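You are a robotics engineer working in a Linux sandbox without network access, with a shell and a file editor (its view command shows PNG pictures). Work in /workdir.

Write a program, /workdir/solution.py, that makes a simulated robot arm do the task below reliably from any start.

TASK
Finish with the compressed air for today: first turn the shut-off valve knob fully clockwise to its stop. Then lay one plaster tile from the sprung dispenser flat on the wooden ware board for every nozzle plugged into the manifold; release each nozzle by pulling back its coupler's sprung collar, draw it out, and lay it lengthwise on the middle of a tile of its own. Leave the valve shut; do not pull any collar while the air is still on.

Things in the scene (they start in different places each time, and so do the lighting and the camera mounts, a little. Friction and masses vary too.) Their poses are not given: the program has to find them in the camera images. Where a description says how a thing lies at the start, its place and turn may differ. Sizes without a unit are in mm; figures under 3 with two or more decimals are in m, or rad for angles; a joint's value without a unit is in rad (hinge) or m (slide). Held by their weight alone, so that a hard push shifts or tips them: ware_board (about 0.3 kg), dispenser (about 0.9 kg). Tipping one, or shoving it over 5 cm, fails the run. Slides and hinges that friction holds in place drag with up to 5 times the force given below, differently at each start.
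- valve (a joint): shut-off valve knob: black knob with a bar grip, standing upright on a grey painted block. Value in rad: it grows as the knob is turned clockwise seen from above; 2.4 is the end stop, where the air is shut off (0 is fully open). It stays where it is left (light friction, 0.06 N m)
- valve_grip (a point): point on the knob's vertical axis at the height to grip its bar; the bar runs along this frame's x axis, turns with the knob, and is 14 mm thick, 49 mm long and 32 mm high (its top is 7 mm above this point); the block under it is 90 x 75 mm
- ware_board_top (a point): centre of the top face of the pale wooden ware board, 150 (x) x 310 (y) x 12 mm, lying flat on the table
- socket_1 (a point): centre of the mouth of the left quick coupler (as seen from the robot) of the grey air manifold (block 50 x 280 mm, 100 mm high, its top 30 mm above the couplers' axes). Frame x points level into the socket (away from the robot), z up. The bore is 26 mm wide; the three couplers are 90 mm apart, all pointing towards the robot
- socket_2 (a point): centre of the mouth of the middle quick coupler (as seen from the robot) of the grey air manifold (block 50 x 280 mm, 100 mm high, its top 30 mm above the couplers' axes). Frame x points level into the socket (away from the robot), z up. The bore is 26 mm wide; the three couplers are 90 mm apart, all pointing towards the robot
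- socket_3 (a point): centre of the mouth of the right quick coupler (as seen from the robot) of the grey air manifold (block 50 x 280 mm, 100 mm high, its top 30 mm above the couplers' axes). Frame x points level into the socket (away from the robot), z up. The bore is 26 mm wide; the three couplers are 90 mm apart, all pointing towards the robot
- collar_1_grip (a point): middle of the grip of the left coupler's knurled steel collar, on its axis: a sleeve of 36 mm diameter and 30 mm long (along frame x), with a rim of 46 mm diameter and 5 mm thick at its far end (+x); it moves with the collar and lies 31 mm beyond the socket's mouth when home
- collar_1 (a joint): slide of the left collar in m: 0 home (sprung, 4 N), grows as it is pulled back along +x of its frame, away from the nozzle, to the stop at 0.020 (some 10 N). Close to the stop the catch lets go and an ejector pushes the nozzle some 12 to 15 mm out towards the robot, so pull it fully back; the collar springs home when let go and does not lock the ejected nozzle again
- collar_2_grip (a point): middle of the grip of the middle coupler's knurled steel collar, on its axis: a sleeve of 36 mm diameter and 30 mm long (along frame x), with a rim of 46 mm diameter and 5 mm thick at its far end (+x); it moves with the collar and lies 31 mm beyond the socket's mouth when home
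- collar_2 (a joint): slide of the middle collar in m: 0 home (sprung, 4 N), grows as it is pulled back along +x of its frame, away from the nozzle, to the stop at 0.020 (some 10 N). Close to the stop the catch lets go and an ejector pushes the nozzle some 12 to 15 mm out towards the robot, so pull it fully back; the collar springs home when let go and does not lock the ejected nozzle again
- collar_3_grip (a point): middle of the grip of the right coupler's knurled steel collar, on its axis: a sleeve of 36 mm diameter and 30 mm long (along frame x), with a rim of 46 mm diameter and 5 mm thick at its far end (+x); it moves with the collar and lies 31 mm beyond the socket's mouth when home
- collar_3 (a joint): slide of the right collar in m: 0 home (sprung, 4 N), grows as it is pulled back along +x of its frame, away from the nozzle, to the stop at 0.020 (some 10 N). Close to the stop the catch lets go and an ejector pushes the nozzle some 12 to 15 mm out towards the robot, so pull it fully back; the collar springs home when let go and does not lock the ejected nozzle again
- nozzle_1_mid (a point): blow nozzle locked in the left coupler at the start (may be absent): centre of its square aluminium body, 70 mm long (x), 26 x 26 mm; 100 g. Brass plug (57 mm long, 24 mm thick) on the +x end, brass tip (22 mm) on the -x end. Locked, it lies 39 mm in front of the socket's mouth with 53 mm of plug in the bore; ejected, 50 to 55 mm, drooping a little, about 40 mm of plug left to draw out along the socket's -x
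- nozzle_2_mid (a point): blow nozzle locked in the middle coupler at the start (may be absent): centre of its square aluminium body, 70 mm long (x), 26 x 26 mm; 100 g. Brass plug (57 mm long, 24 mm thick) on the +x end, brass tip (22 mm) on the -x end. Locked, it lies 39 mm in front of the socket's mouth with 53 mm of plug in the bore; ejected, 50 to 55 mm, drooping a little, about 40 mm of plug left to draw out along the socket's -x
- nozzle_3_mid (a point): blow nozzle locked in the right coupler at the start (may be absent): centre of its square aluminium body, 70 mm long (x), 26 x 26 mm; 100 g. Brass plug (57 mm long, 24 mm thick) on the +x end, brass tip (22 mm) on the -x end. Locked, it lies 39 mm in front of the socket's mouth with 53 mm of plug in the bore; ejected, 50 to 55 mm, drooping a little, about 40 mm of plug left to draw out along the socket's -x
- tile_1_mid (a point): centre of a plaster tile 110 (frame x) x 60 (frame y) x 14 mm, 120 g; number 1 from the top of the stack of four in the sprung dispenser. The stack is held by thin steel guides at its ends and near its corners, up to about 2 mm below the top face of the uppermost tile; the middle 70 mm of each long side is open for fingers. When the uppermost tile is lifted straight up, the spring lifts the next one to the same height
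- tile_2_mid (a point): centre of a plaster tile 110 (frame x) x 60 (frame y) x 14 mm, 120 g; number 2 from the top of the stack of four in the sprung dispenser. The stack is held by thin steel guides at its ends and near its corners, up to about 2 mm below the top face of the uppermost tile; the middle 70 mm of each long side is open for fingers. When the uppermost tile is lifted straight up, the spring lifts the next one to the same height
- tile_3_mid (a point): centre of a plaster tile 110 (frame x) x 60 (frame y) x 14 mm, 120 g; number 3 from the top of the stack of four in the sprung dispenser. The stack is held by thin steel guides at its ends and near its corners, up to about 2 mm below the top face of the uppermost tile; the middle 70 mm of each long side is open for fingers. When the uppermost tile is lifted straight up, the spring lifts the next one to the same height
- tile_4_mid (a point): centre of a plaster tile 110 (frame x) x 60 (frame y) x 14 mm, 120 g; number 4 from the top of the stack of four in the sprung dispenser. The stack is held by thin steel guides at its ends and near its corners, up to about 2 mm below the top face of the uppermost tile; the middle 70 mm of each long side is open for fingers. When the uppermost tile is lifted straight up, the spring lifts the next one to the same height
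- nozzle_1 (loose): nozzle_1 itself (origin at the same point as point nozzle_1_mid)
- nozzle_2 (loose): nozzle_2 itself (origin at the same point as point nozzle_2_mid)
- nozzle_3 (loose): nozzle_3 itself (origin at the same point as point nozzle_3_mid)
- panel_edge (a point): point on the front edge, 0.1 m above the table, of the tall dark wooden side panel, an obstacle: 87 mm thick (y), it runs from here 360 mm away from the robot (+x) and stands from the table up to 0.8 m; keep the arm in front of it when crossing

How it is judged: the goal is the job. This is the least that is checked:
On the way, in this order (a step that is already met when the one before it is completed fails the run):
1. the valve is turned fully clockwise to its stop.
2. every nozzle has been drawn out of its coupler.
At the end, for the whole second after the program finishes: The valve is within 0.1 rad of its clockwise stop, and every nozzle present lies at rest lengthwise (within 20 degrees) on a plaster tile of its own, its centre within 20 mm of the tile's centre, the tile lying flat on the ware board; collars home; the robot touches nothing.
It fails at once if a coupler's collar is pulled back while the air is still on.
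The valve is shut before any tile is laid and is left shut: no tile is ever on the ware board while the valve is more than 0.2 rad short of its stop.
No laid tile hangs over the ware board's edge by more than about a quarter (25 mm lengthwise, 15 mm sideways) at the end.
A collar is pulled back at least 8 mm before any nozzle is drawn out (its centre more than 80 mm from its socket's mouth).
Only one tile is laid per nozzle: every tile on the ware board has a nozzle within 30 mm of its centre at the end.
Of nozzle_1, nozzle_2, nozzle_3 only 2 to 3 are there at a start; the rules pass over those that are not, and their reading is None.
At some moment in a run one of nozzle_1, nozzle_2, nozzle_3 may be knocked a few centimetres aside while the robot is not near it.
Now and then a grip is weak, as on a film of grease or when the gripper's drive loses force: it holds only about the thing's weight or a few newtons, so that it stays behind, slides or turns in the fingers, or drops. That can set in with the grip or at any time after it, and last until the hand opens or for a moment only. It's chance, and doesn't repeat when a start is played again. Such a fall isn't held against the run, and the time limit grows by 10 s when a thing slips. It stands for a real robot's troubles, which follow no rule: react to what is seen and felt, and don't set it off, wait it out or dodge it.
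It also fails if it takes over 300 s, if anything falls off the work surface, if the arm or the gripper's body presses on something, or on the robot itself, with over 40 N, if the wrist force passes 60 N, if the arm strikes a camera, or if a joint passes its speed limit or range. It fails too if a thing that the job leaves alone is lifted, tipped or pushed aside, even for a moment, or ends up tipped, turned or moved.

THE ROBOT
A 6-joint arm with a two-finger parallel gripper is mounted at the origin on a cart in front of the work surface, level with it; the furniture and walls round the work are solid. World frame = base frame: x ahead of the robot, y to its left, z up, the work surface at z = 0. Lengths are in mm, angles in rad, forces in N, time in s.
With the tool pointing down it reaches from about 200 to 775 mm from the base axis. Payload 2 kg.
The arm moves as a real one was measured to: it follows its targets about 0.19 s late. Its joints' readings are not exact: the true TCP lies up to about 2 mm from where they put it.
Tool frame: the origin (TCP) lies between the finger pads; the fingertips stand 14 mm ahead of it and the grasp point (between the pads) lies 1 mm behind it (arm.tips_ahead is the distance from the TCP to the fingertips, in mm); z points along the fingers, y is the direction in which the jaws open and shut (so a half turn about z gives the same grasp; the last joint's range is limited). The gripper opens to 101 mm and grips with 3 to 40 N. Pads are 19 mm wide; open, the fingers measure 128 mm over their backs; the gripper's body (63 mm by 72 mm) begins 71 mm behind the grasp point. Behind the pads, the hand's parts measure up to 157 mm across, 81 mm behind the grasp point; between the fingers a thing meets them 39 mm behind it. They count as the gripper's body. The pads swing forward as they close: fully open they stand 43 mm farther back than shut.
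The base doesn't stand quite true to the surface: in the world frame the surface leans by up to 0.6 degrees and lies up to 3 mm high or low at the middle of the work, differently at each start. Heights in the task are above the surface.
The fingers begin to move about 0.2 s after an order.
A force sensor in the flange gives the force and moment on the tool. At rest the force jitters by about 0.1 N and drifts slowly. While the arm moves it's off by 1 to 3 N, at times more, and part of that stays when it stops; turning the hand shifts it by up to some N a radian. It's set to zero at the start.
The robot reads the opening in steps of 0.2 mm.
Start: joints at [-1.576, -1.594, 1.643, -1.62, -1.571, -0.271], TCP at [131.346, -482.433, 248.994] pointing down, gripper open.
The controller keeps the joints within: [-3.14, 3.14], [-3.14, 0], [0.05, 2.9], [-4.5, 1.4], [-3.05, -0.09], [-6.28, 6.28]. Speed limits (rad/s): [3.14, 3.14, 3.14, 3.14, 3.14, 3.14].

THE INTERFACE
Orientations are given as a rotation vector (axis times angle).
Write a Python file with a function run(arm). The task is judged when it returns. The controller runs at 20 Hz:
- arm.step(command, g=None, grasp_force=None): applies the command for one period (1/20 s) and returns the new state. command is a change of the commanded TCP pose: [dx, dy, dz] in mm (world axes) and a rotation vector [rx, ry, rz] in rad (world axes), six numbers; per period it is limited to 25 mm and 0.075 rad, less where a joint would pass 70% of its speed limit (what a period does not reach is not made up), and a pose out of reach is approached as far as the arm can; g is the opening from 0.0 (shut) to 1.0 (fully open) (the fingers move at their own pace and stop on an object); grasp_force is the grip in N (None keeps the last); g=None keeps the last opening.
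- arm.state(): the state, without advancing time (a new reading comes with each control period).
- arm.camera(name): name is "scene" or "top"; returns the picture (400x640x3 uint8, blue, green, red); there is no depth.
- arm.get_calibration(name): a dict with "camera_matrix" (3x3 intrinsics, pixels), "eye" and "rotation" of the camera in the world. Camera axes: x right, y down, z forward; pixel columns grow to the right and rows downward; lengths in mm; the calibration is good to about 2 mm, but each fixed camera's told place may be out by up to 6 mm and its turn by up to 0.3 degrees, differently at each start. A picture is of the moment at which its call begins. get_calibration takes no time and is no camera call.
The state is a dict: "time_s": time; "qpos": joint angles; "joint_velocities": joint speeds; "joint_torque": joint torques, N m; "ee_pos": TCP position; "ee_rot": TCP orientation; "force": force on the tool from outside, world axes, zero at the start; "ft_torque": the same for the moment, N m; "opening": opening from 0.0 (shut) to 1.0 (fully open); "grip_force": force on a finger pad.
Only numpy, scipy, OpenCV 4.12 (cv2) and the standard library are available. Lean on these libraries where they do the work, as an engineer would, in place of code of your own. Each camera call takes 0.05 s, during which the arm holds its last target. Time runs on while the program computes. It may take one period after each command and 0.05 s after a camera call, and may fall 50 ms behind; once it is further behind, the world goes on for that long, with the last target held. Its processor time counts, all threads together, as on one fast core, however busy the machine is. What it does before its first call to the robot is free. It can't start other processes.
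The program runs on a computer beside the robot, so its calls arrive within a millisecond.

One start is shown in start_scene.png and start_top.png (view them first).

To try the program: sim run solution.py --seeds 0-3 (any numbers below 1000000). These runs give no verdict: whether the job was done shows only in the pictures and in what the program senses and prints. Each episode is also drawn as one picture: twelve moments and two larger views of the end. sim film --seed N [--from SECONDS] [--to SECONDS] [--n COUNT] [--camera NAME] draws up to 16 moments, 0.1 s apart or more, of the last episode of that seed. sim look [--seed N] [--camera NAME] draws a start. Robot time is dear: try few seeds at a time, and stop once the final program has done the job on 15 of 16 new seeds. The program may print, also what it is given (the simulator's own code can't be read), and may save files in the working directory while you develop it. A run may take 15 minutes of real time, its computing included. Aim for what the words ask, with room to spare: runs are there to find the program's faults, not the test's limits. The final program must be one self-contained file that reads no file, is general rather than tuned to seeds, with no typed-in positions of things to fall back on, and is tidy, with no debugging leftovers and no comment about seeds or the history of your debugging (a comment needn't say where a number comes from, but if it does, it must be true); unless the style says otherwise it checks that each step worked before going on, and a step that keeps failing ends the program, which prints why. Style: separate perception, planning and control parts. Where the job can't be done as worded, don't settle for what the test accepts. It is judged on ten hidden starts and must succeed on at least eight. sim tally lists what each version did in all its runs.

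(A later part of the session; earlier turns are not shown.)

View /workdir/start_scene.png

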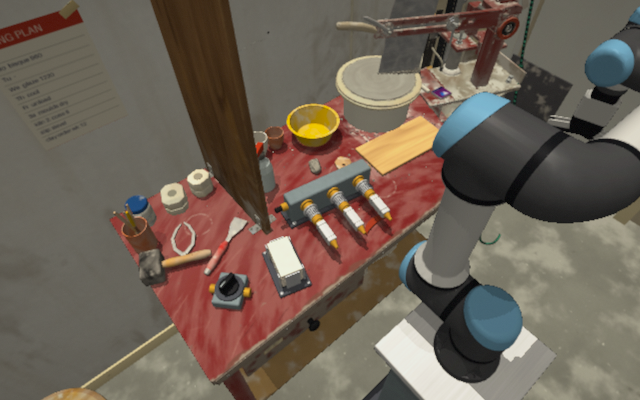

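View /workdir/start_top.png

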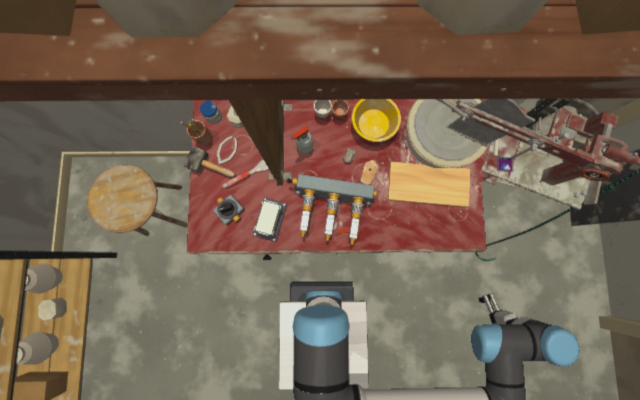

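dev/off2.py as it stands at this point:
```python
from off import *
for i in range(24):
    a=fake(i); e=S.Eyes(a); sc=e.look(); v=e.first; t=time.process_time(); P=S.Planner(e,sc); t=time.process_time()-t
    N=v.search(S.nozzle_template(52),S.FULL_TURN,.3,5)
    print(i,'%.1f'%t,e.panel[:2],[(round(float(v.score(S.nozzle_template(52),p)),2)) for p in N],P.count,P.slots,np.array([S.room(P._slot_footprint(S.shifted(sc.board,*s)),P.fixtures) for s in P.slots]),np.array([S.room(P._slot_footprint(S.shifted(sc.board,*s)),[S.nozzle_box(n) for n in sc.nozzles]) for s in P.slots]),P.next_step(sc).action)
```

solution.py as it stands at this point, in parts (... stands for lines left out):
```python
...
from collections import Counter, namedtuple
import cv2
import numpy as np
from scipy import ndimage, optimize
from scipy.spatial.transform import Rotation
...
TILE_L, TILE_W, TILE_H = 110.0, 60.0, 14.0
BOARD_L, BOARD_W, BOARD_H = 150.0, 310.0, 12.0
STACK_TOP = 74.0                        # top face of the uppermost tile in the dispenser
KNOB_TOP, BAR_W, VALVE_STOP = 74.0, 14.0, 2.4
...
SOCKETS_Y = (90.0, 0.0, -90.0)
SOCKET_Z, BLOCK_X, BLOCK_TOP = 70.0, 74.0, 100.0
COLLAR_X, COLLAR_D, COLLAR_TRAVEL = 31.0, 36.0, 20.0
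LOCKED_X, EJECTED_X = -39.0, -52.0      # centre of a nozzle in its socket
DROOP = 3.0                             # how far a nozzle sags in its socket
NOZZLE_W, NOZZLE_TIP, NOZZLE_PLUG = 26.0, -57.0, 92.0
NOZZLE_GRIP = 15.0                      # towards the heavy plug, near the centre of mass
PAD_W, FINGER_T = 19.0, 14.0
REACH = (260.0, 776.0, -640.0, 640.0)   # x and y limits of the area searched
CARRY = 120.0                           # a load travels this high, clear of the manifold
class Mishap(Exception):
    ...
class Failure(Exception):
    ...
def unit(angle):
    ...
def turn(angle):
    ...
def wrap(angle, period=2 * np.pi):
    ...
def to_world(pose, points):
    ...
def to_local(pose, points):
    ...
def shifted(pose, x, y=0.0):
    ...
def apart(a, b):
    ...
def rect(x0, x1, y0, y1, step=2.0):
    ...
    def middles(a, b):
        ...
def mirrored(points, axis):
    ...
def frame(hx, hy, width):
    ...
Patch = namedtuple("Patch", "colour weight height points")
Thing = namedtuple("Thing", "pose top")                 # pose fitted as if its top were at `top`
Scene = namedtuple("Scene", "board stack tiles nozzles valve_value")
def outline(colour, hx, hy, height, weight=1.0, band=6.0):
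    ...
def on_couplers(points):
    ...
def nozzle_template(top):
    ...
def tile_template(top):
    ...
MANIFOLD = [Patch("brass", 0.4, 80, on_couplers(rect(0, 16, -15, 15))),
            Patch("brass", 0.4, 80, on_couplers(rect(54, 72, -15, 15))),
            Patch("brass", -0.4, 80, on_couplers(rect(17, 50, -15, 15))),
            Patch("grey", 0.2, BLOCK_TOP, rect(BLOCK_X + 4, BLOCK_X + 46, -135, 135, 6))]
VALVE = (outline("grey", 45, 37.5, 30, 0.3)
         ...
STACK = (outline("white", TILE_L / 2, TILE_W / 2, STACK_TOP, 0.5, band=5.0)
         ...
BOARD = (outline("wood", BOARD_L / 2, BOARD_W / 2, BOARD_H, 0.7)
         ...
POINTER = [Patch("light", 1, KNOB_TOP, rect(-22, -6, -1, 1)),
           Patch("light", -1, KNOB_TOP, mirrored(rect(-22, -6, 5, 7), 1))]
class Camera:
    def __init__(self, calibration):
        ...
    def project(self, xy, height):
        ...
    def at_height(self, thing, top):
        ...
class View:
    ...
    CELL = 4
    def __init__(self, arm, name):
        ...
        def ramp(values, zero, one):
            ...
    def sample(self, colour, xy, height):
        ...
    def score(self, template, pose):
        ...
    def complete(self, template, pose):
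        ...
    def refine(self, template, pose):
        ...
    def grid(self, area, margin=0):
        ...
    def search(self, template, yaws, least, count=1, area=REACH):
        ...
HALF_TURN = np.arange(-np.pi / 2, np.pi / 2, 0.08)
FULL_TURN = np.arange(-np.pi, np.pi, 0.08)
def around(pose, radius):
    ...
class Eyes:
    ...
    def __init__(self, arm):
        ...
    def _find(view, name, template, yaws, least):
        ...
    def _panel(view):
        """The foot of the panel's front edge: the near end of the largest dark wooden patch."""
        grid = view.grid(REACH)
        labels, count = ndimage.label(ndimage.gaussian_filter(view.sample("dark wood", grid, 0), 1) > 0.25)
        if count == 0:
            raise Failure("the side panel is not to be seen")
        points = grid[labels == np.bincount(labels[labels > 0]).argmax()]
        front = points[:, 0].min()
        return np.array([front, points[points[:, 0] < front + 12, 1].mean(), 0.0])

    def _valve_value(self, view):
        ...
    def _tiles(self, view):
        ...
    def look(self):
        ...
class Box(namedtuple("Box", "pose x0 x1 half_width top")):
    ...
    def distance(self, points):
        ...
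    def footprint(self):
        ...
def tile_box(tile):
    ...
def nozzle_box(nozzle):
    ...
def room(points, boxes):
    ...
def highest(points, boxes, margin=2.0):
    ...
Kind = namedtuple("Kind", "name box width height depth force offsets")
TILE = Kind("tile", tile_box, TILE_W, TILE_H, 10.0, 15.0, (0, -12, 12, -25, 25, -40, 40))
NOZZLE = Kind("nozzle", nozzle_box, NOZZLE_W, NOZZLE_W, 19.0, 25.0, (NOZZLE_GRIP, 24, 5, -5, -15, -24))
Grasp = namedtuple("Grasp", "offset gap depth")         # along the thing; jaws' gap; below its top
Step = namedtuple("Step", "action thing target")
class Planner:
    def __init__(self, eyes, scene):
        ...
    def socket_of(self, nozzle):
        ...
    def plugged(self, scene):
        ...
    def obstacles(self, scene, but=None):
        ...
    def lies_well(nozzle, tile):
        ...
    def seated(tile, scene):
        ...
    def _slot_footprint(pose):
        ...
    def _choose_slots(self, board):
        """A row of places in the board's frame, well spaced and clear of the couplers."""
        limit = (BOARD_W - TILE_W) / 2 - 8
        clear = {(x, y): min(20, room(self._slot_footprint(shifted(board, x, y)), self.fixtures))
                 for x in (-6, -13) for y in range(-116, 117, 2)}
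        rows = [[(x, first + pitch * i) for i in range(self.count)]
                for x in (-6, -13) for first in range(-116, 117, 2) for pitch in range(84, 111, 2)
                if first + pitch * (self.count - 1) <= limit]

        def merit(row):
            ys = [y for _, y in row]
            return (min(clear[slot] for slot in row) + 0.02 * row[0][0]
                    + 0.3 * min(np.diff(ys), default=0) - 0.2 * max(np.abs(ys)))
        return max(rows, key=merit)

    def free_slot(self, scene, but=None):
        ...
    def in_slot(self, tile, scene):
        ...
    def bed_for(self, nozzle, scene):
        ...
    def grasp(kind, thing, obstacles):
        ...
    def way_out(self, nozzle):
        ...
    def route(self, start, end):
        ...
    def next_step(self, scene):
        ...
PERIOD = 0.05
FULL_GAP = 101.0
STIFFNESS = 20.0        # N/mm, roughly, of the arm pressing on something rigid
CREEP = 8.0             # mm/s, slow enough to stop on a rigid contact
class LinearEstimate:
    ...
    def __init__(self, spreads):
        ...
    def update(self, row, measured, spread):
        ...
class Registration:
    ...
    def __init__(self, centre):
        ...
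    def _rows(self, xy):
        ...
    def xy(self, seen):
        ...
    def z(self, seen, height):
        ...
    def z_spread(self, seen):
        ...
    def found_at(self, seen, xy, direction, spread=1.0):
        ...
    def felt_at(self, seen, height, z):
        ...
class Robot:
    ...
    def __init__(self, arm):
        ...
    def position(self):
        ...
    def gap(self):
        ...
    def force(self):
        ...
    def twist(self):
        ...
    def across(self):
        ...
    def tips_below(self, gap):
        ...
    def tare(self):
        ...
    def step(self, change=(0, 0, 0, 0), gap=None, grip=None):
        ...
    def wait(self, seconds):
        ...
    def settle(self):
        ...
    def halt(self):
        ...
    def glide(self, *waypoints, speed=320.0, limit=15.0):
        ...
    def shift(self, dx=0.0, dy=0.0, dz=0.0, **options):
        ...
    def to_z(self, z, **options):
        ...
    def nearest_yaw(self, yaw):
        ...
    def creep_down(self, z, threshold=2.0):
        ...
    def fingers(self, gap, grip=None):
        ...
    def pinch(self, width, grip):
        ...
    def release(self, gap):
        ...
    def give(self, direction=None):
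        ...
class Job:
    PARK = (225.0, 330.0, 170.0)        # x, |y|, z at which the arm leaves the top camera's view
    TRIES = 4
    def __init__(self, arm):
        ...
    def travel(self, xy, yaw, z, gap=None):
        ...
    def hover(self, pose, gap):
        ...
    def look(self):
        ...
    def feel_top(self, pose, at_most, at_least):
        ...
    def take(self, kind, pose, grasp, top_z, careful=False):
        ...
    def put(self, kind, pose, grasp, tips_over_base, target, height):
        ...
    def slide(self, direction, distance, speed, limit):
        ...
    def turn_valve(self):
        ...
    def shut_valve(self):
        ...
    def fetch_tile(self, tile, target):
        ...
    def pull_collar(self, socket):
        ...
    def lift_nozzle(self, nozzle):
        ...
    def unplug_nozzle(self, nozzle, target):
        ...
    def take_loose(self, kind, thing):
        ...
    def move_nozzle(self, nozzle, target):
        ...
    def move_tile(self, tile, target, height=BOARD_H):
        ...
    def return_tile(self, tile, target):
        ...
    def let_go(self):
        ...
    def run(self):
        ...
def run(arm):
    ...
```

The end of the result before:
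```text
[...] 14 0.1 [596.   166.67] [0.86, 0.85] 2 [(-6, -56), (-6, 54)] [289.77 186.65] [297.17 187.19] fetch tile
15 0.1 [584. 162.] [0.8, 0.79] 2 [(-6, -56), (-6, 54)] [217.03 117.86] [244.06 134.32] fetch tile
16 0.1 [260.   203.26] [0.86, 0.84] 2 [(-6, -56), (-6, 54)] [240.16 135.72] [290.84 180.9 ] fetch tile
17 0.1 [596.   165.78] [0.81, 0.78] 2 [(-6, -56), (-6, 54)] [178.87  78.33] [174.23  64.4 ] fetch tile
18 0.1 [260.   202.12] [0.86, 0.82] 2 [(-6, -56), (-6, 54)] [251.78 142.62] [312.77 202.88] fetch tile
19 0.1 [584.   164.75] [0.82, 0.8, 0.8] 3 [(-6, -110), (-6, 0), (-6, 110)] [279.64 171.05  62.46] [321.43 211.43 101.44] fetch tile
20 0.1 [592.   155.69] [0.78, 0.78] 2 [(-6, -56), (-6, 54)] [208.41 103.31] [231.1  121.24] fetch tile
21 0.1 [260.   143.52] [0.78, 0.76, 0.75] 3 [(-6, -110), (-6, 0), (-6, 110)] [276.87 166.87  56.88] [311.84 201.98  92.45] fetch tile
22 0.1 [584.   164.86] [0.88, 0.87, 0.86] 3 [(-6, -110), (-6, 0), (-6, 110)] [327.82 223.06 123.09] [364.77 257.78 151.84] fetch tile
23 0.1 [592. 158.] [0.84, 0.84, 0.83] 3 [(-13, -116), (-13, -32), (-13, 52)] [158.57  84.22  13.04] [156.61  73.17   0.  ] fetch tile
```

```bash
cd /workdir; python3 - <<'E'
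s=open('solution.py').read()
a=s.index('        """The foot of the panel'); b=s.index('        front = points[:, 0].min()')
s=s[:a]+'''        """The foot of the panel's front edge: where the largest dark wooden patch that
        runs out of reach at the back begins."""
        grid = view.grid(REACH)
        labels, _ = ndimage.label(ndimage.gaussian_filter(view.sample("dark wood", grid, 0), 1) > 0.25)
        at_back = labels[-1][labels[-1] > 0]
        if at_back.size == 0:
            raise Failure("the side panel is not to be seen")
        points = grid[labels == np.bincount(at_back).argmax()]
'''+s[b:]
s=s.replace("range(84, 111, 2)","range(84, 103, 2)")
open('solution.py','w').write(s)
E
cat > dev/wrap.py <<'E'
import sys,pickle,time,traceback,inspect; sys.path.insert(0,'/workdir'); sys.dont_write_bytecode=True
import numpy as np, solution as S
np.set_printoptions(suppress=True,linewidth=220,precision=2)
class Proxy:
    def __init__(s,a,hook): s.a=a; s.log=[]; s.pics=[]; s.tips_ahead=a.tips_ahead; s.hook=hook; s.cal={}
    def state(s): return s.a.state()
    def get_calibration(s,n): s.cal[n]=s.a.get_calibration(n); return s.cal[n]
    def camera(s,n): im=s.a.camera(n); s.pics.append((n,s.a.state()['time_s'],im)); return im
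    def step(s,c,g=None,f=None):
        fr=sys._getframe(1); rob=fr.f_locals.get('self'); names=[]
        while fr and fr.f_code.co_name!='run': names.append(fr.f_code.co_name); fr=fr.f_back
        tag='/'.join(names[:0:-1])
        if s.hook: c,g,f=s.hook(s,tag,rob,c,g,f)
        st=s.a.step(c,g,f); s.log.append((tag,rob.target+[c[0],c[1],c[2],c[5]],st,rob.zero_force.copy(),rob.zero_twist)); return st
def run(arm,hook=None):
    p=Proxy(arm,hook); J=[]
    oi=S.Job.__init__
    def init(self,a): J.append(self); oi(self,a)
    S.Job.__init__=init
    ol=S.Job.look
    def look(self):
        ol(self); sc=self.scene
        loc=lambda t:np.r_[S.to_local(sc.board,t.pose[:2]),t.pose[2]-sc.board[2]]
        print('   look %.1f valve'%self.robot.state['time_s'],sc.valve_value and round(sc.valve_value,2),'stack',sc.stack and (sc.stack.pose-self.eyes.dispenser),'tiles',*[loc(t) for t in sc.tiles],'noz',*[loc(n) if not self.planner.socket_of(n) else 's%d:%.0f'%self.planner.socket_of(n) for n in sc.nozzles])
    S.Job.look=look
    try: S.run(p)
    except Exception: traceback.print_exc(file=sys.stdout)
    finally: S.Job.__init__=oi; S.Job.look=ol
    w=J[0].world; print('reg',w.plan.value*[1,1,1e3,1e3],w.level.value*[1,1e3,1e3],'slots',J[0].planner.slots)
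    nm='/workdir/data/run_%d.pkl'%(time.time_ns()%10**12); print(nm); pickle.dump(dict(log=p.log,pics=p.pics,cal=p.cal),open(nm,'wb'))
E
cat > dev/show.py <<'E'
import sys,pickle,numpy as np
np.set_printoptions(suppress=True,linewidth=220,precision=2)
D=pickle.load(open(sys.argv[1],'rb')); L=D['log']
if len(sys.argv)==2:
    import itertools
    for tag,g in itertools.groupby(L,lambda l:l[0]):
        g=list(g); F=np.array([l[2]['force']-l[3] for l in g]); s=g[-1][2]
        print('%6.2f %4.2f'%(g[0][2]['time_s'],len(g)*.05),tag[-48:].ljust(48),s['ee_pos'].round(1),'%.2f'%g[-1][1][3],'gap %.1f'%(s['opening']*101),'gf %.1f'%s['grip_force'],'Fmax',F[np.linalg.norm(F,axis=1).argmax()].round(1),'F',F[-1].round(1))
else:
    a,b=float(sys.argv[2]),float(sys.argv[3]); k=int(sys.argv[4]) if len(sys.argv)>4 else 1
    for tag,c,s,f0,t0 in [l for l in L if a<=l[2]['time_s']<=b][::k]:
        print('%.2f'%s['time_s'],tag[-26:],c,s['ee_pos']-c[:3],'F',(s['force']-f0).round(1),'Mz %.2f'%(s['ft_torque'][2]-t0),'gap %.1f gf %.2f'%(s['opening']*101,s['grip_force']))
E
(cd dev; python3 off2.py | cut -c1-28 | paste - - - -); sim run dev/wrap.py --seeds 1
```

```text
0 0.1 [592. 158.] [0.83, 0.8	1 0.1 [592.   165.26] [0.82,	2 0.1 [584.   171.14] [0.86,	3 0.1 [592. 162.] [0.84, 0.8
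4 0.1 [592.   160.86] [0.87,	5 0.1 [596.   161.78] [0.88,	6 0.1 [600.   162.59] [0.73,	7 0.1 [588. 162.] [0.84, 0.8
8 0.1 [600.   157.82] [0.83,	9 0.1 [588.   166.74] [0.84,	10 0.1 [596.   162.67] [0.82	11 0.1 [584.  161.6] [0.85, 
12 0.1 [592.   158.59] [0.82	13 0.1 [588.   161.78] [0.78	14 0.1 [596.   166.67] [0.86	15 0.1 [584. 162.] [0.8, 0.7
16 0.1 [592.   166.59] [0.86	17 0.1 [596.   165.78] [0.81	18 0.1 [592.   158.67] [0.86	19 0.1 [584.   164.75] [0.82
20 0.1 [592.   155.69] [0.78	21 0.1 [596.   161.18] [0.78	22 0.1 [584.   164.86] [0.88	23 0.1 [592. 158.] [0.84, 0.
seed 1: ran (102.43 s, 3.23 s of it while the program computed)
  peaks (forces smoothed over 0.04 s; joint_speed as a share of its limit): {'wrist_N': 23.55, 'joint_speed': 0.36}
  printed:
       look 19.8 valve 2.48 stack [-0.   -0.01  0.  ] tiles noz s0:-40 s1:-39
     19.8 s  fetch tile
       look 38.4 valve 2.48 stack [ 0.27  0.1  -0.  ] tiles [ -2.39 -47.84   0.01] noz s0:-40 s1:-40
     38.4 s  fetch tile
       look 51.8 valve 2.48 stack [0.12 0.16 0.  ] tiles [-2.59 53.38  0.01] [ -2.42 -47.82   0.01] noz s0:-40 s1:-40
     51.8 s  unplug nozzle
       look 78.0 valve 2.48 stack [0.29 0.19 0.  ] tiles [-2.47 53.41  0.01] [ -1.92 -47.85   0.01] noz s0:-40 [ -2.96 -45.96   0.02]
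     78.0 s  unplug nozzle
       look 100.4 valve 2.48 stack [0.11 0.17 0.  ] tiles [ -1.96 -47.79   0.01] [-2.38 53.45  0.01] noz [-3.5  55.89 -0.01] [ -2.9  -45.9    0.02]
    Done: the valve is shut and 2 nozzles lie on their tiles.
    reg [ 3.97 -8.04 -0.34 -1.4 ] [ 0.14 -3.97 -4.92] slots [(-6, -52), (-6, 50)]
    /workdir/data/run_793944347495.pkl
seed 1 drawn, picture: /workdir/pics/film_28_1.png
1 run
```

View /workdir/pics/film_28_1.png

```bash
cd /workdir; python3 dev/show.py data/run_793944347495.pkl | head -150
```

```bash
cd /workdir; python3 dev/show.py data/run_793944347495.pkl 7 18 2
```

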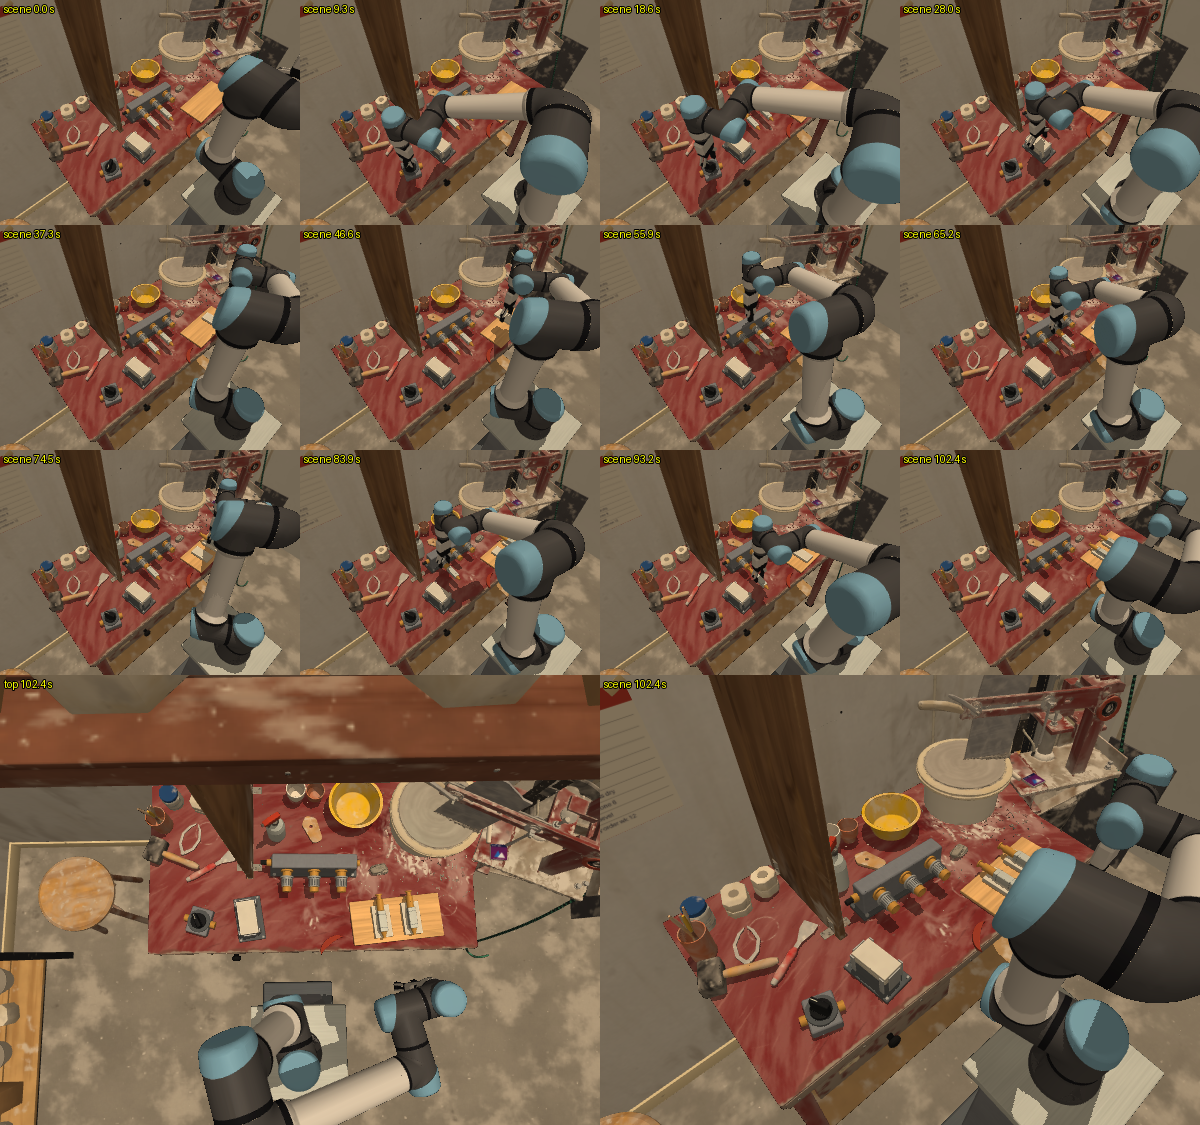

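```text
  1.32 0.05 shut_valve/turn_valve/hover/travel               [ 131.4 -482.4  249. ] -1.31 gap 101.1 gf 0.0 Fmax [-0.  -0.1  0. ] F [-0.  -0.1  0. ]
  1.37 3.10 shut_valve/turn_valve/hover/travel/glide         [430.1 313.6 137.1] -0.96 gap 48.1 gf 0.0 Fmax [1.7 1.2 1.1] F [1.4 1.2 0.2]
  4.47 0.05 shut_valve/turn_valve/hover/fingers              [432.4 320.2 136.1] -0.96 gap 48.1 gf 0.0 Fmax [ 1.2  1.7 -0.2] F [ 1.2  1.7 -0.2]
  4.52 0.95 shut_valve/turn_valve/to_z/shift/glide           [436.9 333.5  77.2] -0.96 gap 48.1 gf 0.0 Fmax [1.6 1.7 0.1] F [ 1.1  0.9 -0.3]
  5.47 0.10 shut_valve/turn_valve/pinch/tare/settle/wait     [436.9 333.5  72.4] -0.96 gap 48.1 gf 0.0 Fmax [1.2 1.1 0.4] F [1.2 1.1 0.4]
  5.57 0.40 shut_valve/turn_valve/pinch/tare/settle          [436.8 333.5  69.1] -0.96 gap 48.1 gf 0.0 Fmax [1.5 1.4 0.4] F [0.8 0.9 0.4]
  5.97 0.15 shut_valve/turn_valve/pinch/tare                 [436.9 333.5  69.1] -0.96 gap 48.1 gf 0.0 Fmax [0.9 1.2 0.3] F [0.8 1.1 0.4]
  6.12 0.60 shut_valve/turn_valve/pinch/fingers              [436.6 333.3  69.1] -0.96 gap 15.4 gf 2.3 Fmax [-3.7 -2.2  4.5] F [-3.7 -2.4  4.2]
  6.72 0.15 shut_valve/turn_valve/pinch/shift/glide          [436.5 333.3  69.1] -0.96 gap 15.2 gf 2.2 Fmax [-3.5 -2.4  4.1] F [-3.4 -2.2  4.1]
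  6.87 0.30 shut_valve/turn_valve/pinch/wait                 [436.  332.9  69.1] -0.96 gap 14.2 gf 2.3 Fmax [-3.4 -2.3  4.5] F [-2.3 -1.8  3.6]
  7.17 0.15 shut_valve/turn_valve/pinch/shift/glide          [436.  332.9  69.2] -0.96 gap 14.2 gf 2.4 Fmax [-1.9 -1.9  3.4] F [-1.4 -1.5  3.1]
  7.32 0.30 shut_valve/turn_valve/pinch/wait                 [435.9 332.8  69.2] -0.96 gap 14.0 gf 2.5 Fmax [-1.1 -1.3  2.9] F [-0.4 -0.6  1.9]
  7.62 0.05 shut_valve/turn_valve/pinch                      [436.  332.9  69.4] -0.96 gap 12.4 gf 37.8 Fmax [-2.5 -1.4  6.4] F [-2.5 -1.4  6.4]
  7.67 0.40 shut_valve/turn_valve/pinch/wait                 [436.  332.9  69.5] -0.96 gap 12.4 gf 37.9 Fmax [-2.1 -1.5  7.2] F [-2.1 -1.4  7.2]
  8.07 6.35 shut_valve/turn_valve                            [445.3 330.3  69.4] -2.73 gap 12.4 gf 38.2 Fmax [ 8.8 -5.3 -0. ] F [ 2.2 -3.7  1.5]
 14.42 0.20 shut_valve/turn_valve/wait                       [445.3 330.2  69.4] -2.73 gap 12.4 gf 41.4 Fmax [ 2.  -3.6  1.3] F [ 1.9 -3.3  1.4]
 14.62 0.45 shut_valve/turn_valve/release/fingers            [444.1 330.6  68.8] -2.73 gap 39.9 gf 0.0 Fmax [-6.3  0.2 -0.3] F [-6.  -0.7 -0.3]
 15.07 0.10 shut_valve/turn_valve/pinch/tare/settle/wait     [444.1 330.6  68.8] -2.73 gap 39.9 gf 0.0 Fmax [-6.2 -0.3 -0.4] F [-6.2 -0.3 -0.4]
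 15.17 0.05 shut_valve/turn_valve/pinch/tare/settle          [444.1 330.6  68.8] -2.73 gap 39.9 gf 0.0 Fmax [-6.1 -0.4 -0.3] F [-6.1 -0.4 -0.3]
 15.22 0.15 shut_valve/turn_valve/pinch/tare                 [444.1 330.6  68.8] -2.73 gap 39.9 gf 0.0 Fmax [-6.2 -0.3 -0.3] F [-5.9 -0.3 -0.4]
 15.37 0.55 shut_valve/turn_valve/pinch/fingers              [444.4 330.1  69. ] -2.73 gap 15.2 gf 2.3 Fmax [ 1.  -4.8  4.8] F [ 0.3 -5.1  3. ]
 15.92 0.15 shut_valve/turn_valve/pinch/shift/glide          [444.5 329.9  69. ] -2.73 gap 14.9 gf 2.3 Fmax [ 0.1 -4.9  3.5] F [ 0.1 -4.9  3.5]
 16.07 0.30 shut_valve/turn_valve/pinch/wait                 [444.5 329.7  69. ] -2.73 gap 14.7 gf 2.3 Fmax [-0.4 -4.2  3.3] F [-0.8 -2.1  3.2]
 16.37 0.15 shut_valve/turn_valve/pinch/shift/glide          [444.6 329.6  69. ] -2.73 gap 14.7 gf 2.3 Fmax [-0.9 -2.3  3.2] F [-1.  -1.6  3.1]
 16.52 0.30 shut_valve/turn_valve/pinch/wait                 [444.6 329.5  69. ] -2.73 gap 14.7 gf 2.4 Fmax [-1.4 -1.2  3. ] F [-1.6 -0.1  2.9]
 16.82 0.05 shut_valve/turn_valve/pinch                      [444.6 329.5  69.1] -2.73 gap 14.0 gf 11.8 Fmax [-2.5 -0.6  4.9] F [-2.5 -0.6  4.9]
 16.87 0.40 shut_valve/turn_valve/pinch/wait                 [444.6 329.5  69.1] -2.73 gap 14.0 gf 11.8 Fmax [-2.3 -0.6  4.7] F [-2.3 -0.6  4.7]
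 17.27 0.45 shut_valve/turn_valve/release/fingers            [444.6 329.4  68.9] -2.73 gap 39.9 gf 0.0 Fmax [-2.2 -0.5  4.8] F [-0.3 -0.2  0.1]
 17.72 0.55 shut_valve/look/look/to_z/shift/glide            [444.9 329.6 116.1] -2.73 gap 39.9 gf 0.0 Fmax [ 0.4 -0.2 -1. ] F [ 0.2 -0.6  0.5]
 18.27 1.05 shut_valve/look/look/travel/glide                [244.2 330.6 134.4] -2.73 gap 39.9 gf 0.0 Fmax [ 1.6 -0.8 -0.1] F [ 0.  -0.8 -0.5]
 19.32 0.10 shut_valve/look/look/settle/wait                 [233.  330.3 134.3] -2.73 gap 39.9 gf 0.0 Fmax [-0.  -0.8 -0.2] F [-0.  -0.8 -0.2]
 19.42 0.45 shut_valve/look/look/settle                      [225.1 330.  134. ] -2.73 gap 39.9 gf 0.0 Fmax [-0.  -0.8 -0. ] F [ 0.2 -0.5 -0.1]
 20.33 0.05 fetch_tile/feel_top/hover/travel                 [225. 330. 134.] -2.73 gap 39.9 gf 0.0 Fmax [ 0.3 -0.5 -0.1] F [ 0.3 -0.5 -0.1]
 20.38 1.25 fetch_tile/feel_top/hover/travel/glide           [430.2 170.4 134. ] -3.01 gap -0.0 gf 0.0 Fmax [-1.7 -0.9 -0.1] F [-0.4 -0.1 -0.1]
 21.63 0.05 fetch_tile/feel_top/hover/fingers                [434.6 166.7 134. ] -3.01 gap -0.0 gf 0.0 Fmax [-0.1 -0.1 -0. ] F [-0.1 -0.1 -0. ]
 21.68 0.35 fetch_tile/feel_top/to_z/shift/glide             [442.5 160.2 121.5] -3.01 gap -0.0 gf 0.0 Fmax [-0.6  0.7  1.2] F [-0.9  0.2 -0. ]
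 22.03 0.10 fetch_tile/feel_top/creep_down/tare/settle/wait  [442.5 160.  116.2] -3.01 gap -0.0 gf 0.0 Fmax [-0.5  0.6 -0.3] F [-0.3  0.6 -0. ]
 22.13 0.35 fetch_tile/feel_top/creep_down/tare/settle       [442.6 160.  112.3] -3.01 gap -0.0 gf 0.0 Fmax [-0.6  0.7  0.2] F [-0.6  0.4  0.5]
 22.48 0.15 fetch_tile/feel_top/creep_down/tare              [442.6 160.  112.2] -3.01 gap -0.0 gf 0.0 Fmax [-0.6  0.6  0.5] F [-0.6  0.4  0.5]
 22.63 3.35 fetch_tile/feel_top/creep_down                   [442.8 160.   87.1] -3.01 gap 0.0 gf 5.1 Fmax [-3.7 -0.2 10.2] F [-3.7 -0.2 10.2]
 25.98 0.20 fetch_tile/feel_top/shift/glide                  [442.6 160.   89.1] -3.01 gap -0.0 gf 0.0 Fmax [-3.8 -0.4  9.9] F [-0.4 -0.1 -1. ]
 26.18 0.85 fetch_tile/take/fingers                          [442.7 160.   93.7] -3.01 gap 75.9 gf 0.0 Fmax [-0.2 -0.3 -0.9] F [ 0.  -0.1 -0.8]
 27.03 0.40 fetch_tile/take/to_z/shift/glide                 [442.7 160.   76.7] -3.01 gap 75.9 gf 0.0 Fmax [ 0.  -0.  -0.8] F [-0.   0.4 -0.2]
 27.43 0.10 fetch_tile/take/pinch/tare/settle/wait           [442.6 160.   70.5] -3.01 gap 75.9 gf 0.0 Fmax [-0.2  0.  -0.6] F [-0.1 -0.2 -0.6]
 27.53 0.40 fetch_tile/take/pinch/tare/settle                [442.6 160.   66. ] -3.01 gap 75.9 gf 0.0 Fmax [-0.3  0.1 -0.2] F [0.2 0.2 0.1]
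 27.93 0.15 fetch_tile/take/pinch/tare                       [442.6 160.   66. ] -3.01 gap 75.9 gf 0.0 Fmax [ 0.1  0.2 -0. ] F [0.1 0.  0.1]
 28.08 0.45 fetch_tile/take/pinch/fingers                    [442.6 160.   65.9] -3.01 gap 60.0 gf 4.6 Fmax [ 0.1 -0.5 -1. ] F [-0.3 -0.1  0. ]
 28.53 0.05 fetch_tile/take/pinch                            [442.6 160.   66. ] -3.01 gap 59.5 gf 22.9 Fmax [-0.3 -0.1  0.4] F [-0.3 -0.1  0.4]
 28.58 0.40 fetch_tile/take/pinch/wait                       [442.6 160.   65.9] -3.01 gap 59.5 gf 22.8 Fmax [-0.4 -0.2 -0.1] F [-0.1 -0.2  0. ]
 28.98 0.80 fetch_tile/shift/glide                           [442.6 160.   82.7] -3.01 gap 59.5 gf 22.7 Fmax [ 0.2  0.  -2.3] F [-0.2  0.  -2.1]
 29.78 0.40 fetch_tile/put/travel/to_z/shift/glide           [442.8 160.  111.2] -3.01 gap 59.5 gf 22.7 Fmax [-0.1 -0.2 -2.9] F [ 0.2  0.2 -2.1]
 30.18 2.10 fetch_tile/put/travel/glide                      [ 434.  -374.   126.3] -3.05 gap 59.5 gf 22.8 Fmax [-0.4 -0.4 -2.9] F [-0.5 -0.9 -1.5]
 32.28 1.20 fetch_tile/put/to_z/shift/glide                  [ 433.3 -391.8   39.5] -3.05 gap 59.5 gf 22.8 Fmax [-0.6 -0.3 -1.7] F [-0.6  0.5 -1.4]
 33.48 0.10 fetch_tile/put/creep_down/tare/settle/wait       [ 433.3 -391.7   33.3] -3.05 gap 59.5 gf 22.8 Fmax [-0.9  0.3 -1.8] F [-0.9  0.3 -1.8]
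 33.58 0.35 fetch_tile/put/creep_down/tare/settle            [ 433.3 -391.8   28.8] -3.05 gap 59.5 gf 22.7 Fmax [-0.7  0.2 -1.6] F [-0.5 -0.1 -1.5]
 33.93 0.15 fetch_tile/put/creep_down/tare                   [ 433.3 -391.7   28.7] -3.05 gap 59.5 gf 22.7 Fmax [-0.   0.1 -1.6] F [-0.   0.1 -1.6]
 34.08 1.50 fetch_tile/put/creep_down                        [ 433.5 -392.    18.7] -3.05 gap 59.5 gf 23.9 Fmax [-3.   3.1 15.1] F [-3.   3.1 15.1]
 35.58 0.35 fetch_tile/put/release/fingers                   [ 433.4 -391.8   19.1] -3.05 gap 71.9 gf 0.0 Fmax [-2.4  2.5 11.6] F [-0.   0.1  1.2]
 35.93 0.90 look/look/to_z/shift/glide                       [ 433.6 -392.2  118.3] -3.05 gap 71.9 gf 0.0 Fmax [ 0.1 -0.4  1.3] F [ 0.4 -0.1  0.6]
 36.83 1.05 look/look/travel/glide                           [ 242.1 -335.9  134.6] -3.05 gap 71.9 gf 0.0 Fmax [0.9 0.3 2.1] F [-0.4 -0.2  1.4]
 37.88 0.10 look/look/settle/wait                            [ 232.  -332.5  134.3] -3.05 gap 71.9 gf 0.0 Fmax [-0.7  0.1  1.1] F [-0.7  0.1  1.1]
 37.98 0.45 look/look/settle                                 [ 225.1 -330.   134. ] -3.05 gap 71.9 gf 0.0 Fmax [ 0.7 -0.3  1.1] F [ 0.7 -0.2  1. ]
 38.86 0.05 fetch_tile/hover/travel                          [ 225. -330.  134.] -3.05 gap 71.9 gf 0.0 Fmax [ 0.6 -0.4  0.9] F [ 0.6 -0.4  0.9]
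 38.91 2.05 fetch_tile/hover/travel/glide                    [436.1 143.1 133.7] -3.01 gap 75.9 gf 0.0 Fmax [-0.2  0.2  2.1] F [0.2 0.5 1.6]
 40.96 0.05 fetch_tile/hover/fingers                         [438.5 148.9 133.6] -3.01 gap 75.9 gf 0.0 Fmax [0.4 0.2 1.3] F [0.4 0.2 1.3]
 41.01 0.05 fetch_tile/take/fingers                          [440.1 153.  133.5] -3.01 gap 75.9 gf 0.0 Fmax [0.5 0.7 1. ] F [0.5 0.7 1. ]
 41.06 0.80 fetch_tile/take/to_z/shift/glide                 [443.  160.1  77.1] -3.01 gap 75.9 gf 0.0 Fmax [-0.1 -0.5  2.6] F [-0.2 -0.3  1.1]
 41.86 0.10 fetch_tile/take/pinch/tare/settle/wait           [442.8 160.1  70.7] -3.01 gap 75.9 gf 0.0 Fmax [-0.1 -0.   1.1] F [-0.1 -0.   1.1]
 41.96 0.40 fetch_tile/take/pinch/tare/settle                [442.9 160.1  66.1] -3.01 gap 75.9 gf 0.0 Fmax [ 0.1 -0.1  1.6] F [ 0.3 -0.3  1.5]
 42.36 0.15 fetch_tile/take/pinch/tare                       [442.9 160.1  66. ] -3.01 gap 75.9 gf 0.0 Fmax [ 0.1 -0.1  1.5] F [ 0.1 -0.1  1.5]
 42.51 0.45 fetch_tile/take/pinch/fingers                    [442.9 160.1  65.9] -3.01 gap 60.0 gf 4.7 Fmax [ 0.1 -0.3 -1.2] F [-0.3 -0.  -0.1]
 42.96 0.05 fetch_tile/take/pinch                            [442.9 160.1  66. ] -3.01 gap 59.5 gf 23.3 Fmax [-0.4 -0.  -0.1] F [-0.4 -0.  -0.1]
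 43.01 0.40 fetch_tile/take/pinch/wait                       [442.9 160.1  66. ] -3.01 gap 59.5 gf 23.3 Fmax [-0.4  0.1 -0.2] F [-0.4  0.1 -0.3]
 43.41 0.80 fetch_tile/shift/glide                           [442.9 160.1  82.7] -3.01 gap 59.5 gf 23.2 Fmax [-0.  -0.3 -2. ] F [ 0.1 -0.3 -1.8]
 44.21 0.40 fetch_tile/put/travel/to_z/shift/glide           [443.1 160.1 111.2] -3.01 gap 59.5 gf 23.2 Fmax [-0.   0.1 -3.1] F [ 0.4 -0.2 -1.4]
 44.61 1.80 fetch_tile/put/travel/glide                      [ 425.1 -274.8  126.6] -3.05 gap 59.5 gf 23.2 Fmax [ 0.4  1.  -2.8] F [ 0.  -0.4 -2.3]
 46.41 1.25 fetch_tile/put/to_z/shift/glide                  [ 424.1 -290.4   35.1] -3.05 gap 59.5 gf 23.2 Fmax [-0.6  0.4 -2.2] F [ 0.1 -0.3 -1.6]
 47.66 0.10 fetch_tile/put/creep_down/tare/settle/wait       [ 424.  -290.3   28.4] -3.05 gap 59.5 gf 23.2 Fmax [-0.   0.2 -1.8] F [-0.   0.2 -1.8]
 47.76 0.40 fetch_tile/put/creep_down/tare/settle            [ 424.  -290.3   23.2] -3.05 gap 59.5 gf 23.2 Fmax [-0.1  0.2 -1.4] F [ 0.   0.1 -1.3]
 48.16 0.15 fetch_tile/put/creep_down/tare                   [ 424.  -290.3   23.2] -3.05 gap 59.5 gf 23.2 Fmax [ 0.1  0.2 -1.2] F [-0.1  0.2 -1. ]
 48.31 0.80 fetch_tile/put/creep_down                        [ 424.2 -290.5   18.6] -3.05 gap 59.5 gf 24.2 Fmax [-3.2  2.6 15.5] F [-3.2  2.6 15.5]
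 49.11 0.35 fetch_tile/put/release/fingers                   [ 424.1 -290.5   19.1] -3.05 gap 71.9 gf 0.0 Fmax [-2.7  2.1 11.9] F [-0.2 -0.3  0.8]
 49.46 0.90 look/look/to_z/shift/glide                       [ 424.4 -290.7  118.2] -3.05 gap 71.9 gf 0.0 Fmax [-0.8 -0.6 -0.5] F [-0.1 -0.4  0.7]
 50.36 1.00 look/look/travel/glide                           [ 243.5 -327.   134.2] -3.05 gap 71.9 gf 0.0 Fmax [ 1.9 -0.1  1.3] F [-0.7  0.3  0.3]
 51.36 0.10 look/look/settle/wait                            [ 232.7 -328.9  134.1] -3.05 gap 71.9 gf 0.0 Fmax [-0.1 -0.5  0.8] F [-0.1  0.   0.7]
 51.46 0.40 look/look/settle                                 [ 225.1 -330.   134. ] -3.05 gap 71.9 gf 0.0 Fmax [ 0.  -0.7  0.5] F [0.2 0.1 0.5]
 52.49 0.05 unplug_nozzle/feel_top/hover/travel              [ 225. -330.  134.] -3.05 gap 71.9 gf 0.0 Fmax [ 0.2 -0.1  0.5] F [ 0.2 -0.1  0.5]
 52.54 1.85 unplug_nozzle/feel_top/hover/travel/glide        [598.4 -71.8 133.9] -3.17 gap -0.0 gf 0.0 Fmax [-1.4 -0.1  1.6] F [0.1 0.8 0.6]
 54.39 0.05 unplug_nozzle/feel_top/hover/fingers             [603.3 -68.1 133.8] -3.17 gap -0.0 gf 0.0 Fmax [-0.   0.3  0.7] F [-0.   0.3  0.7]
 54.44 0.25 unplug_nozzle/feel_top/to_z/shift/glide          [612.1 -61.8 128.7] -3.17 gap -0.0 gf 0.0 Fmax [-0.5  0.2  1.1] F [-0.4  0.   0.7]
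 54.69 0.10 plug_nozzle/feel_top/creep_down/tare/settle/wait [612.4 -61.3 123.6] -3.17 gap -0.0 gf 0.0 Fmax [-0.5  0.5  0.7] F [-0.1  0.2  0.6]
 54.79 0.35 unplug_nozzle/feel_top/creep_down/tare/settle    [612.7 -61.1 119.7] -3.17 gap -0.0 gf 0.0 Fmax [-0.4  0.5  0.9] F [-0.5  0.5  0.8]
 55.14 0.15 unplug_nozzle/feel_top/creep_down/tare           [612.8 -61.2 119.6] -3.17 gap -0.0 gf 0.0 Fmax [-0.4  0.8  0.8] F [-0.4  0.7  0.7]
 55.29 1.00 unplug_nozzle/feel_top/creep_down                [612.8 -61.2 113.3] -3.17 gap 0.0 gf 3.8 Fmax [-2.5  0.3  8.2] F [-2.5  0.3  8.2]
 56.29 0.20 unplug_nozzle/feel_top/shift/glide               [612.7 -61.1 115.1] -3.17 gap -0.0 gf 0.0 Fmax [-2.2  0.2  5.9] F [-0.1 -0.4 -0.3]
 56.49 0.05 unplug_nozzle/pull_collar/hover/travel           [612.8 -61.1 116.5] -3.17 gap -0.0 gf 0.0 Fmax [ 0.1 -0.8 -0.4] F [ 0.1 -0.8 -0.4]
 56.54 0.20 nozzle/pull_collar/hover/travel/to_z/shift/glide [612.7 -61.1 122.7] -3.17 gap 5.1 gf 0.0 Fmax [-0.3 -0.6 -1.2] F [-0.2 -0.6 -0.9]
 56.74 0.55 unplug_nozzle/pull_collar/hover/travel/glide     [570.7 -60.1 133.7] -3.17 gap 52.1 gf 0.0 Fmax [ 0.8 -0.7  0.1] F [-0.4  0.1 -1. ]
 57.29 0.05 unplug_nozzle/pull_collar/hover/fingers          [565.8 -59.9 133.7] -3.17 gap 52.1 gf 0.0 Fmax [ 0.3 -0.2 -0.6] F [ 0.3 -0.2 -0.6]
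 57.34 0.75 unplug_nozzle/pull_collar/to_z/shift/glide       [556.  -59.6  82.2] -3.17 gap 52.1 gf 0.0 Fmax [-0.4 -0.4  0.8] F [-0.7 -0.2 -0.1]
 58.09 0.10 unplug_nozzle/pull_collar/pinch/tare/settle/wait [555.8 -59.5  75.3] -3.17 gap 52.1 gf 0.0 Fmax [-0.2 -0.8 -0.3] F [-0.2 -0.8 -0.3]
 58.19 0.40 unplug_nozzle/pull_collar/pinch/tare/settle      [555.9 -59.6  70.3] -3.17 gap 52.1 gf 0.0 Fmax [-0.1 -0.2 -0.5] F [-0.  -0.4  0.1]
 58.59 0.15 unplug_nozzle/pull_collar/pinch/tare             [555.9 -59.6  70.2] -3.17 gap 52.1 gf 0.0 Fmax [-0.1 -0.3  0.1] F [ 0.  -0.3  0.1]
 58.74 0.50 unplug_nozzle/pull_collar/pinch/fingers          [555.9 -60.2  70.4] -3.17 gap 35.7 gf 2.3 Fmax [-2.3 -4.8  3. ] F [-2.3 -4.8  3. ]
 59.24 0.15 unplug_nozzle/pull_collar/pinch/shift/glide      [555.9 -60.3  70.5] -3.17 gap 35.5 gf 2.2 Fmax [-2.3 -4.7  3.1] F [-2.3 -4.5  3.1]
 59.39 0.30 unplug_nozzle/pull_collar/pinch/wait             [555.9 -60.5  70.5] -3.17 gap 35.3 gf 2.2 Fmax [-2.5 -4.4  3.7] F [-2.1 -4.3  3.3]
 59.69 0.15 unplug_nozzle/pull_collar/pinch/shift/glide      [555.9 -60.5  70.5] -3.17 gap 35.0 gf 2.1 Fmax [-2.3 -4.2  3.6] F [-2.3 -4.2  3.6]
 59.84 0.30 unplug_nozzle/pull_collar/pinch/wait             [555.9 -60.7  70.5] -3.17 gap 34.8 gf 2.1 Fmax [-2.1 -4.4  3.4] F [-2.2 -4.2  3.3]
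 60.14 0.15 unplug_nozzle/pull_collar/pinch/shift/glide      [555.9 -60.7  70.5] -3.17 gap 34.8 gf 2.1 Fmax [-2.  -4.2  3.5] F [-2.2 -4.   3.4]
 60.29 0.30 unplug_nozzle/pull_collar/pinch/wait             [555.9 -60.7  70.5] -3.17 gap 34.8 gf 2.2 Fmax [-2.  -3.7  3.5] F [-2.  -3.1  3.7]
 60.59 0.15 unplug_nozzle/pull_collar/pinch/shift/glide      [555.9 -60.8  70.5] -3.17 gap 34.8 gf 2.2 Fmax [-2.1 -3.1  3.7] F [-1.9 -3.   3.5]
 60.74 0.30 unplug_nozzle/pull_collar/pinch/wait             [555.9 -60.8  70.5] -3.17 gap 34.8 gf 2.2 Fmax [-2.1 -2.7  3.7] F [-2.1 -2.4  3.5]
 61.04 0.15 unplug_nozzle/pull_collar/pinch/shift/glide      [555.9 -60.8  70.5] -3.17 gap 34.8 gf 2.2 Fmax [-2.  -2.3  3.6] F [-2.  -2.1  3.6]
 61.19 0.30 unplug_nozzle/pull_collar/pinch/wait             [555.9 -60.8  70.5] -3.17 gap 34.8 gf 2.2 Fmax [-2.2 -2.   3.6] F [-1.9 -1.9  3.5]
 61.49 0.05 unplug_nozzle/pull_collar/pinch                  [556.  -60.8  70.7] -3.17 gap 33.9 gf 32.0 Fmax [-3.9 -1.3  7.4] F [-3.9 -1.3  7.4]
 61.54 0.40 unplug_nozzle/pull_collar/pinch/wait             [556.  -60.8  70.7] -3.17 gap 33.9 gf 32.0 Fmax [-3.6 -1.3  7.7] F [-3.6 -1.3  7.7]
 61.94 2.40 unplug_nozzle/pull_collar/slide                  [576.4 -61.3  70.8] -3.17 gap 33.9 gf 32.2 Fmax [-22.   -0.3   9.8] F [-22.   -0.3   9.8]
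 64.34 0.40 unplug_nozzle/pull_collar/wait                   [575.4 -61.3  70.8] -3.17 gap 33.9 gf 31.2 Fmax [-18.6  -0.6   7. ] F [-9.4 -1.7  0.8]
 64.74 0.60 unplug_nozzle/pull_collar/shift/glide            [561.1 -61.   70.9] -3.17 gap 33.9 gf 30.8 Fmax [-9.3 -1.7  0.9] F [-4.2 -1.8 -2.5]
 65.34 0.35 unplug_nozzle/pull_collar/release/fingers        [557.  -60.6  71.3] -3.17 gap 47.9 gf 0.0 Fmax [-3.7 -2.2 -3.2] F [ 0.1  0.1 -0.3]
 65.69 0.05 unplug_nozzle/take/fingers                       [556.9 -60.6  71.3] -3.17 gap 48.1 gf 0.0 Fmax [ 0.   0.1 -0.5] F [ 0.   0.1 -0.5]
 65.74 0.80 unplug_nozzle/take/glide                         [500.4 -58.8  71.4] -3.17 gap 48.1 gf 0.0 Fmax [ 1.1 -0.7 -0.3] F [ 0.3 -0.7 -0.1]
 66.54 0.15 unplug_nozzle/take/to_z/shift/glide              [491.3 -58.5  71.5] -3.17 gap 48.1 gf 0.0 Fmax [ 0.1  0.1 -0.5] F [ 0.1  0.1 -0.5]
 66.69 0.10 unplug_nozzle/take/pinch/tare/settle/wait        [489.1 -58.4  71.8] -3.17 gap 48.1 gf 0.0 Fmax [ 0.  -0.3 -0.3] F [ 0.2  0.1 -0.2]
 66.79 0.25 unplug_nozzle/take/pinch/tare/settle             [487.9 -58.4  72.1] -3.17 gap 48.1 gf 0.0 Fmax [ 0.4 -0.1 -0.5] F [ 0.2 -0.2 -0.6]
 67.04 0.15 unplug_nozzle/take/pinch/tare                    [487.8 -58.3  72.1] -3.17 gap 48.1 gf 0.0 Fmax [ 0.2 -0.2 -0.5] F [ 0.2 -0.1 -0.5]
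 67.19 0.50 unplug_nozzle/take/pinch/fingers                 [487.8 -58.3  72.2] -3.17 gap 26.1 gf 2.9 Fmax [-0.3  0.9  0.9] F [-0.2 -0.   0.5]
 67.69 0.05 unplug_nozzle/take/pinch                         [488.  -58.4  72.3] -3.17 gap 25.0 gf 31.5 Fmax [-0.3 -0.2  2.1] F [-0.3 -0.2  2.1]
 67.74 0.40 unplug_nozzle/take/pinch/wait                    [488.  -58.4  72.3] -3.17 gap 25.0 gf 31.5 Fmax [-0.1 -0.3  2.1] F [ 0.  -0.2  2. ]
 68.14 2.55 unplug_nozzle/lift_nozzle/slide                  [440.4 -57.   72.1] -3.17 gap 25.0 gf 31.1 Fmax [-0.1 -0.2  1.9] F [ 0.  -0.1 -0.8]
 70.69 0.75 unplug_nozzle/lift_nozzle/shift/glide            [436.8 -56.9  82.2] -3.17 gap 25.0 gf 31.1 Fmax [-0.4 -0.2 -1.7] F [-0.1 -0.2 -1.1]
 71.44 0.50 unplug_nozzle/put/travel/to_z/shift/glide        [437.1 -57.1 123.5] -3.17 gap 25.0 gf 31.1 Fmax [-0.2  0.2 -1.9] F [ 0.   0.3 -0.1]
 71.94 1.40 unplug_nozzle/put/travel/glide                   [ 450.5 -368.   138.7] -3.04 gap 25.0 gf 31.1 Fmax [-0.   1.8 -1.4] F [ 0.8 -1.5 -0.9]
 73.34 1.10 unplug_nozzle/put/to_z/shift/glide               [ 451.  -386.9   60.6] -3.04 gap 25.0 gf 31.1 Fmax [-0.5 -1.2 -0.7] F [-0.1 -0.1 -0.6]
 74.44 0.10 unplug_nozzle/put/creep_down/tare/settle/wait    [ 450.9 -386.7   54. ] -3.04 gap 25.0 gf 31.1 Fmax [-0.6 -0.5 -1.1] F [-0.6 -0.5 -1.1]
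 74.54 0.45 unplug_nozzle/put/creep_down/tare/settle         [ 450.9 -386.8   49. ] -3.04 gap 25.0 gf 31.1 Fmax [-0.3 -0.7 -1.2] F [ 0.  -0.7 -0.1]
 74.99 0.15 unplug_nozzle/put/creep_down/tare                [ 450.9 -386.8   49. ] -3.04 gap 25.0 gf 31.1 Fmax [-0.1 -0.6 -0.3] F [ 0.  -0.4 -0.2]
 75.14 0.30 unplug_nozzle/put/creep_down                     [ 451.1 -386.9   48.2] -3.04 gap 25.0 gf 31.7 Fmax [0.4 1.2 4.8] F [0.4 1.2 4.8]
 75.44 0.35 unplug_nozzle/put/release/fingers                [ 451.  -386.9   48.8] -3.04 gap 38.1 gf 0.0 Fmax [0.2 1.4 5.2] F [0.1 0.  1. ]
 75.79 0.70 look/look/to_z/shift/glide                       [ 451.2 -387.2  118. ] -3.04 gap 38.1 gf 0.0 Fmax [-0.9  0.2 -0.5] F [ 0.3 -0.3  0.8]
 76.49 1.10 look/look/travel/glide                           [ 242.2 -335.1  134.5] -3.04 gap 38.1 gf 0.0 Fmax [ 1.9 -0.3  0.8] F [-0.7  0.6  1.1]
 77.59 0.10 look/look/settle/wait                            [ 232.1 -332.2  134.3] -3.04 gap 38.1 gf 0.0 Fmax [-0.9  0.1  0.1] F [-0.  -0.3  0.5]
 77.69 0.40 look/look/settle                                 [ 225.1 -330.   134. ] -3.04 gap 38.1 gf 0.0 Fmax [-0.3 -0.1  0.7] F [ 0.4 -0.3  0.2]
 78.61 0.05 unplug_nozzle/pull_collar/hover/travel           [ 225. -330.  134.] -3.04 gap 38.1 gf 0.0 Fmax [ 0.5 -0.1  0. ] F [ 0.5 -0.1  0. ]
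 78.66 1.90 unplug_nozzle/pull_collar/hover/travel/glide     [545.8  15.2 133.7] -3.17 gap 52.1 gf 0.0 Fmax [-0.3 -1.9  0.4] F [ 0.9  1.3 -0.1]
 80.56 0.05 unplug_nozzle/pull_collar/hover/fingers          [550.   20.1 133.5] -3.17 gap 52.1 gf 0.0 Fmax [0.  0.5 0.6] F [0.  0.5 0.6]
 80.61 0.75 unplug_nozzle/pull_collar/to_z/shift/glide       [558.4  29.6  82. ] -3.17 gap 52.1 gf 0.0 Fmax [-0.4  0.5  1.3] F [-0.4  0.2  0.6]
 81.36 0.10 unplug_nozzle/pull_collar/pinch/tare/settle/wait [558.3  29.7  75.1] -3.17 gap 52.1 gf 0.0 Fmax [-0.2  0.8  0.2] F [-0.2  0.8  0.2]
 81.46 0.40 unplug_nozzle/pull_collar/pinch/tare/settle      [558.3  29.7  70.1] -3.17 gap 52.1 gf 0.0 Fmax [-0.2  0.9  0.8] F [-0.2  0.9  0.8]
 81.86 0.15 unplug_nozzle/pull_collar/pinch/tare             [558.3  29.7  70.1] -3.17 gap 52.1 gf 0.0 Fmax [-0.   0.9  1. ] F [-0.2  0.9  0.8]
Exception ignored on flushing sys.stdout:
BrokenPipeError: [Errno 32] Broken pipe
```

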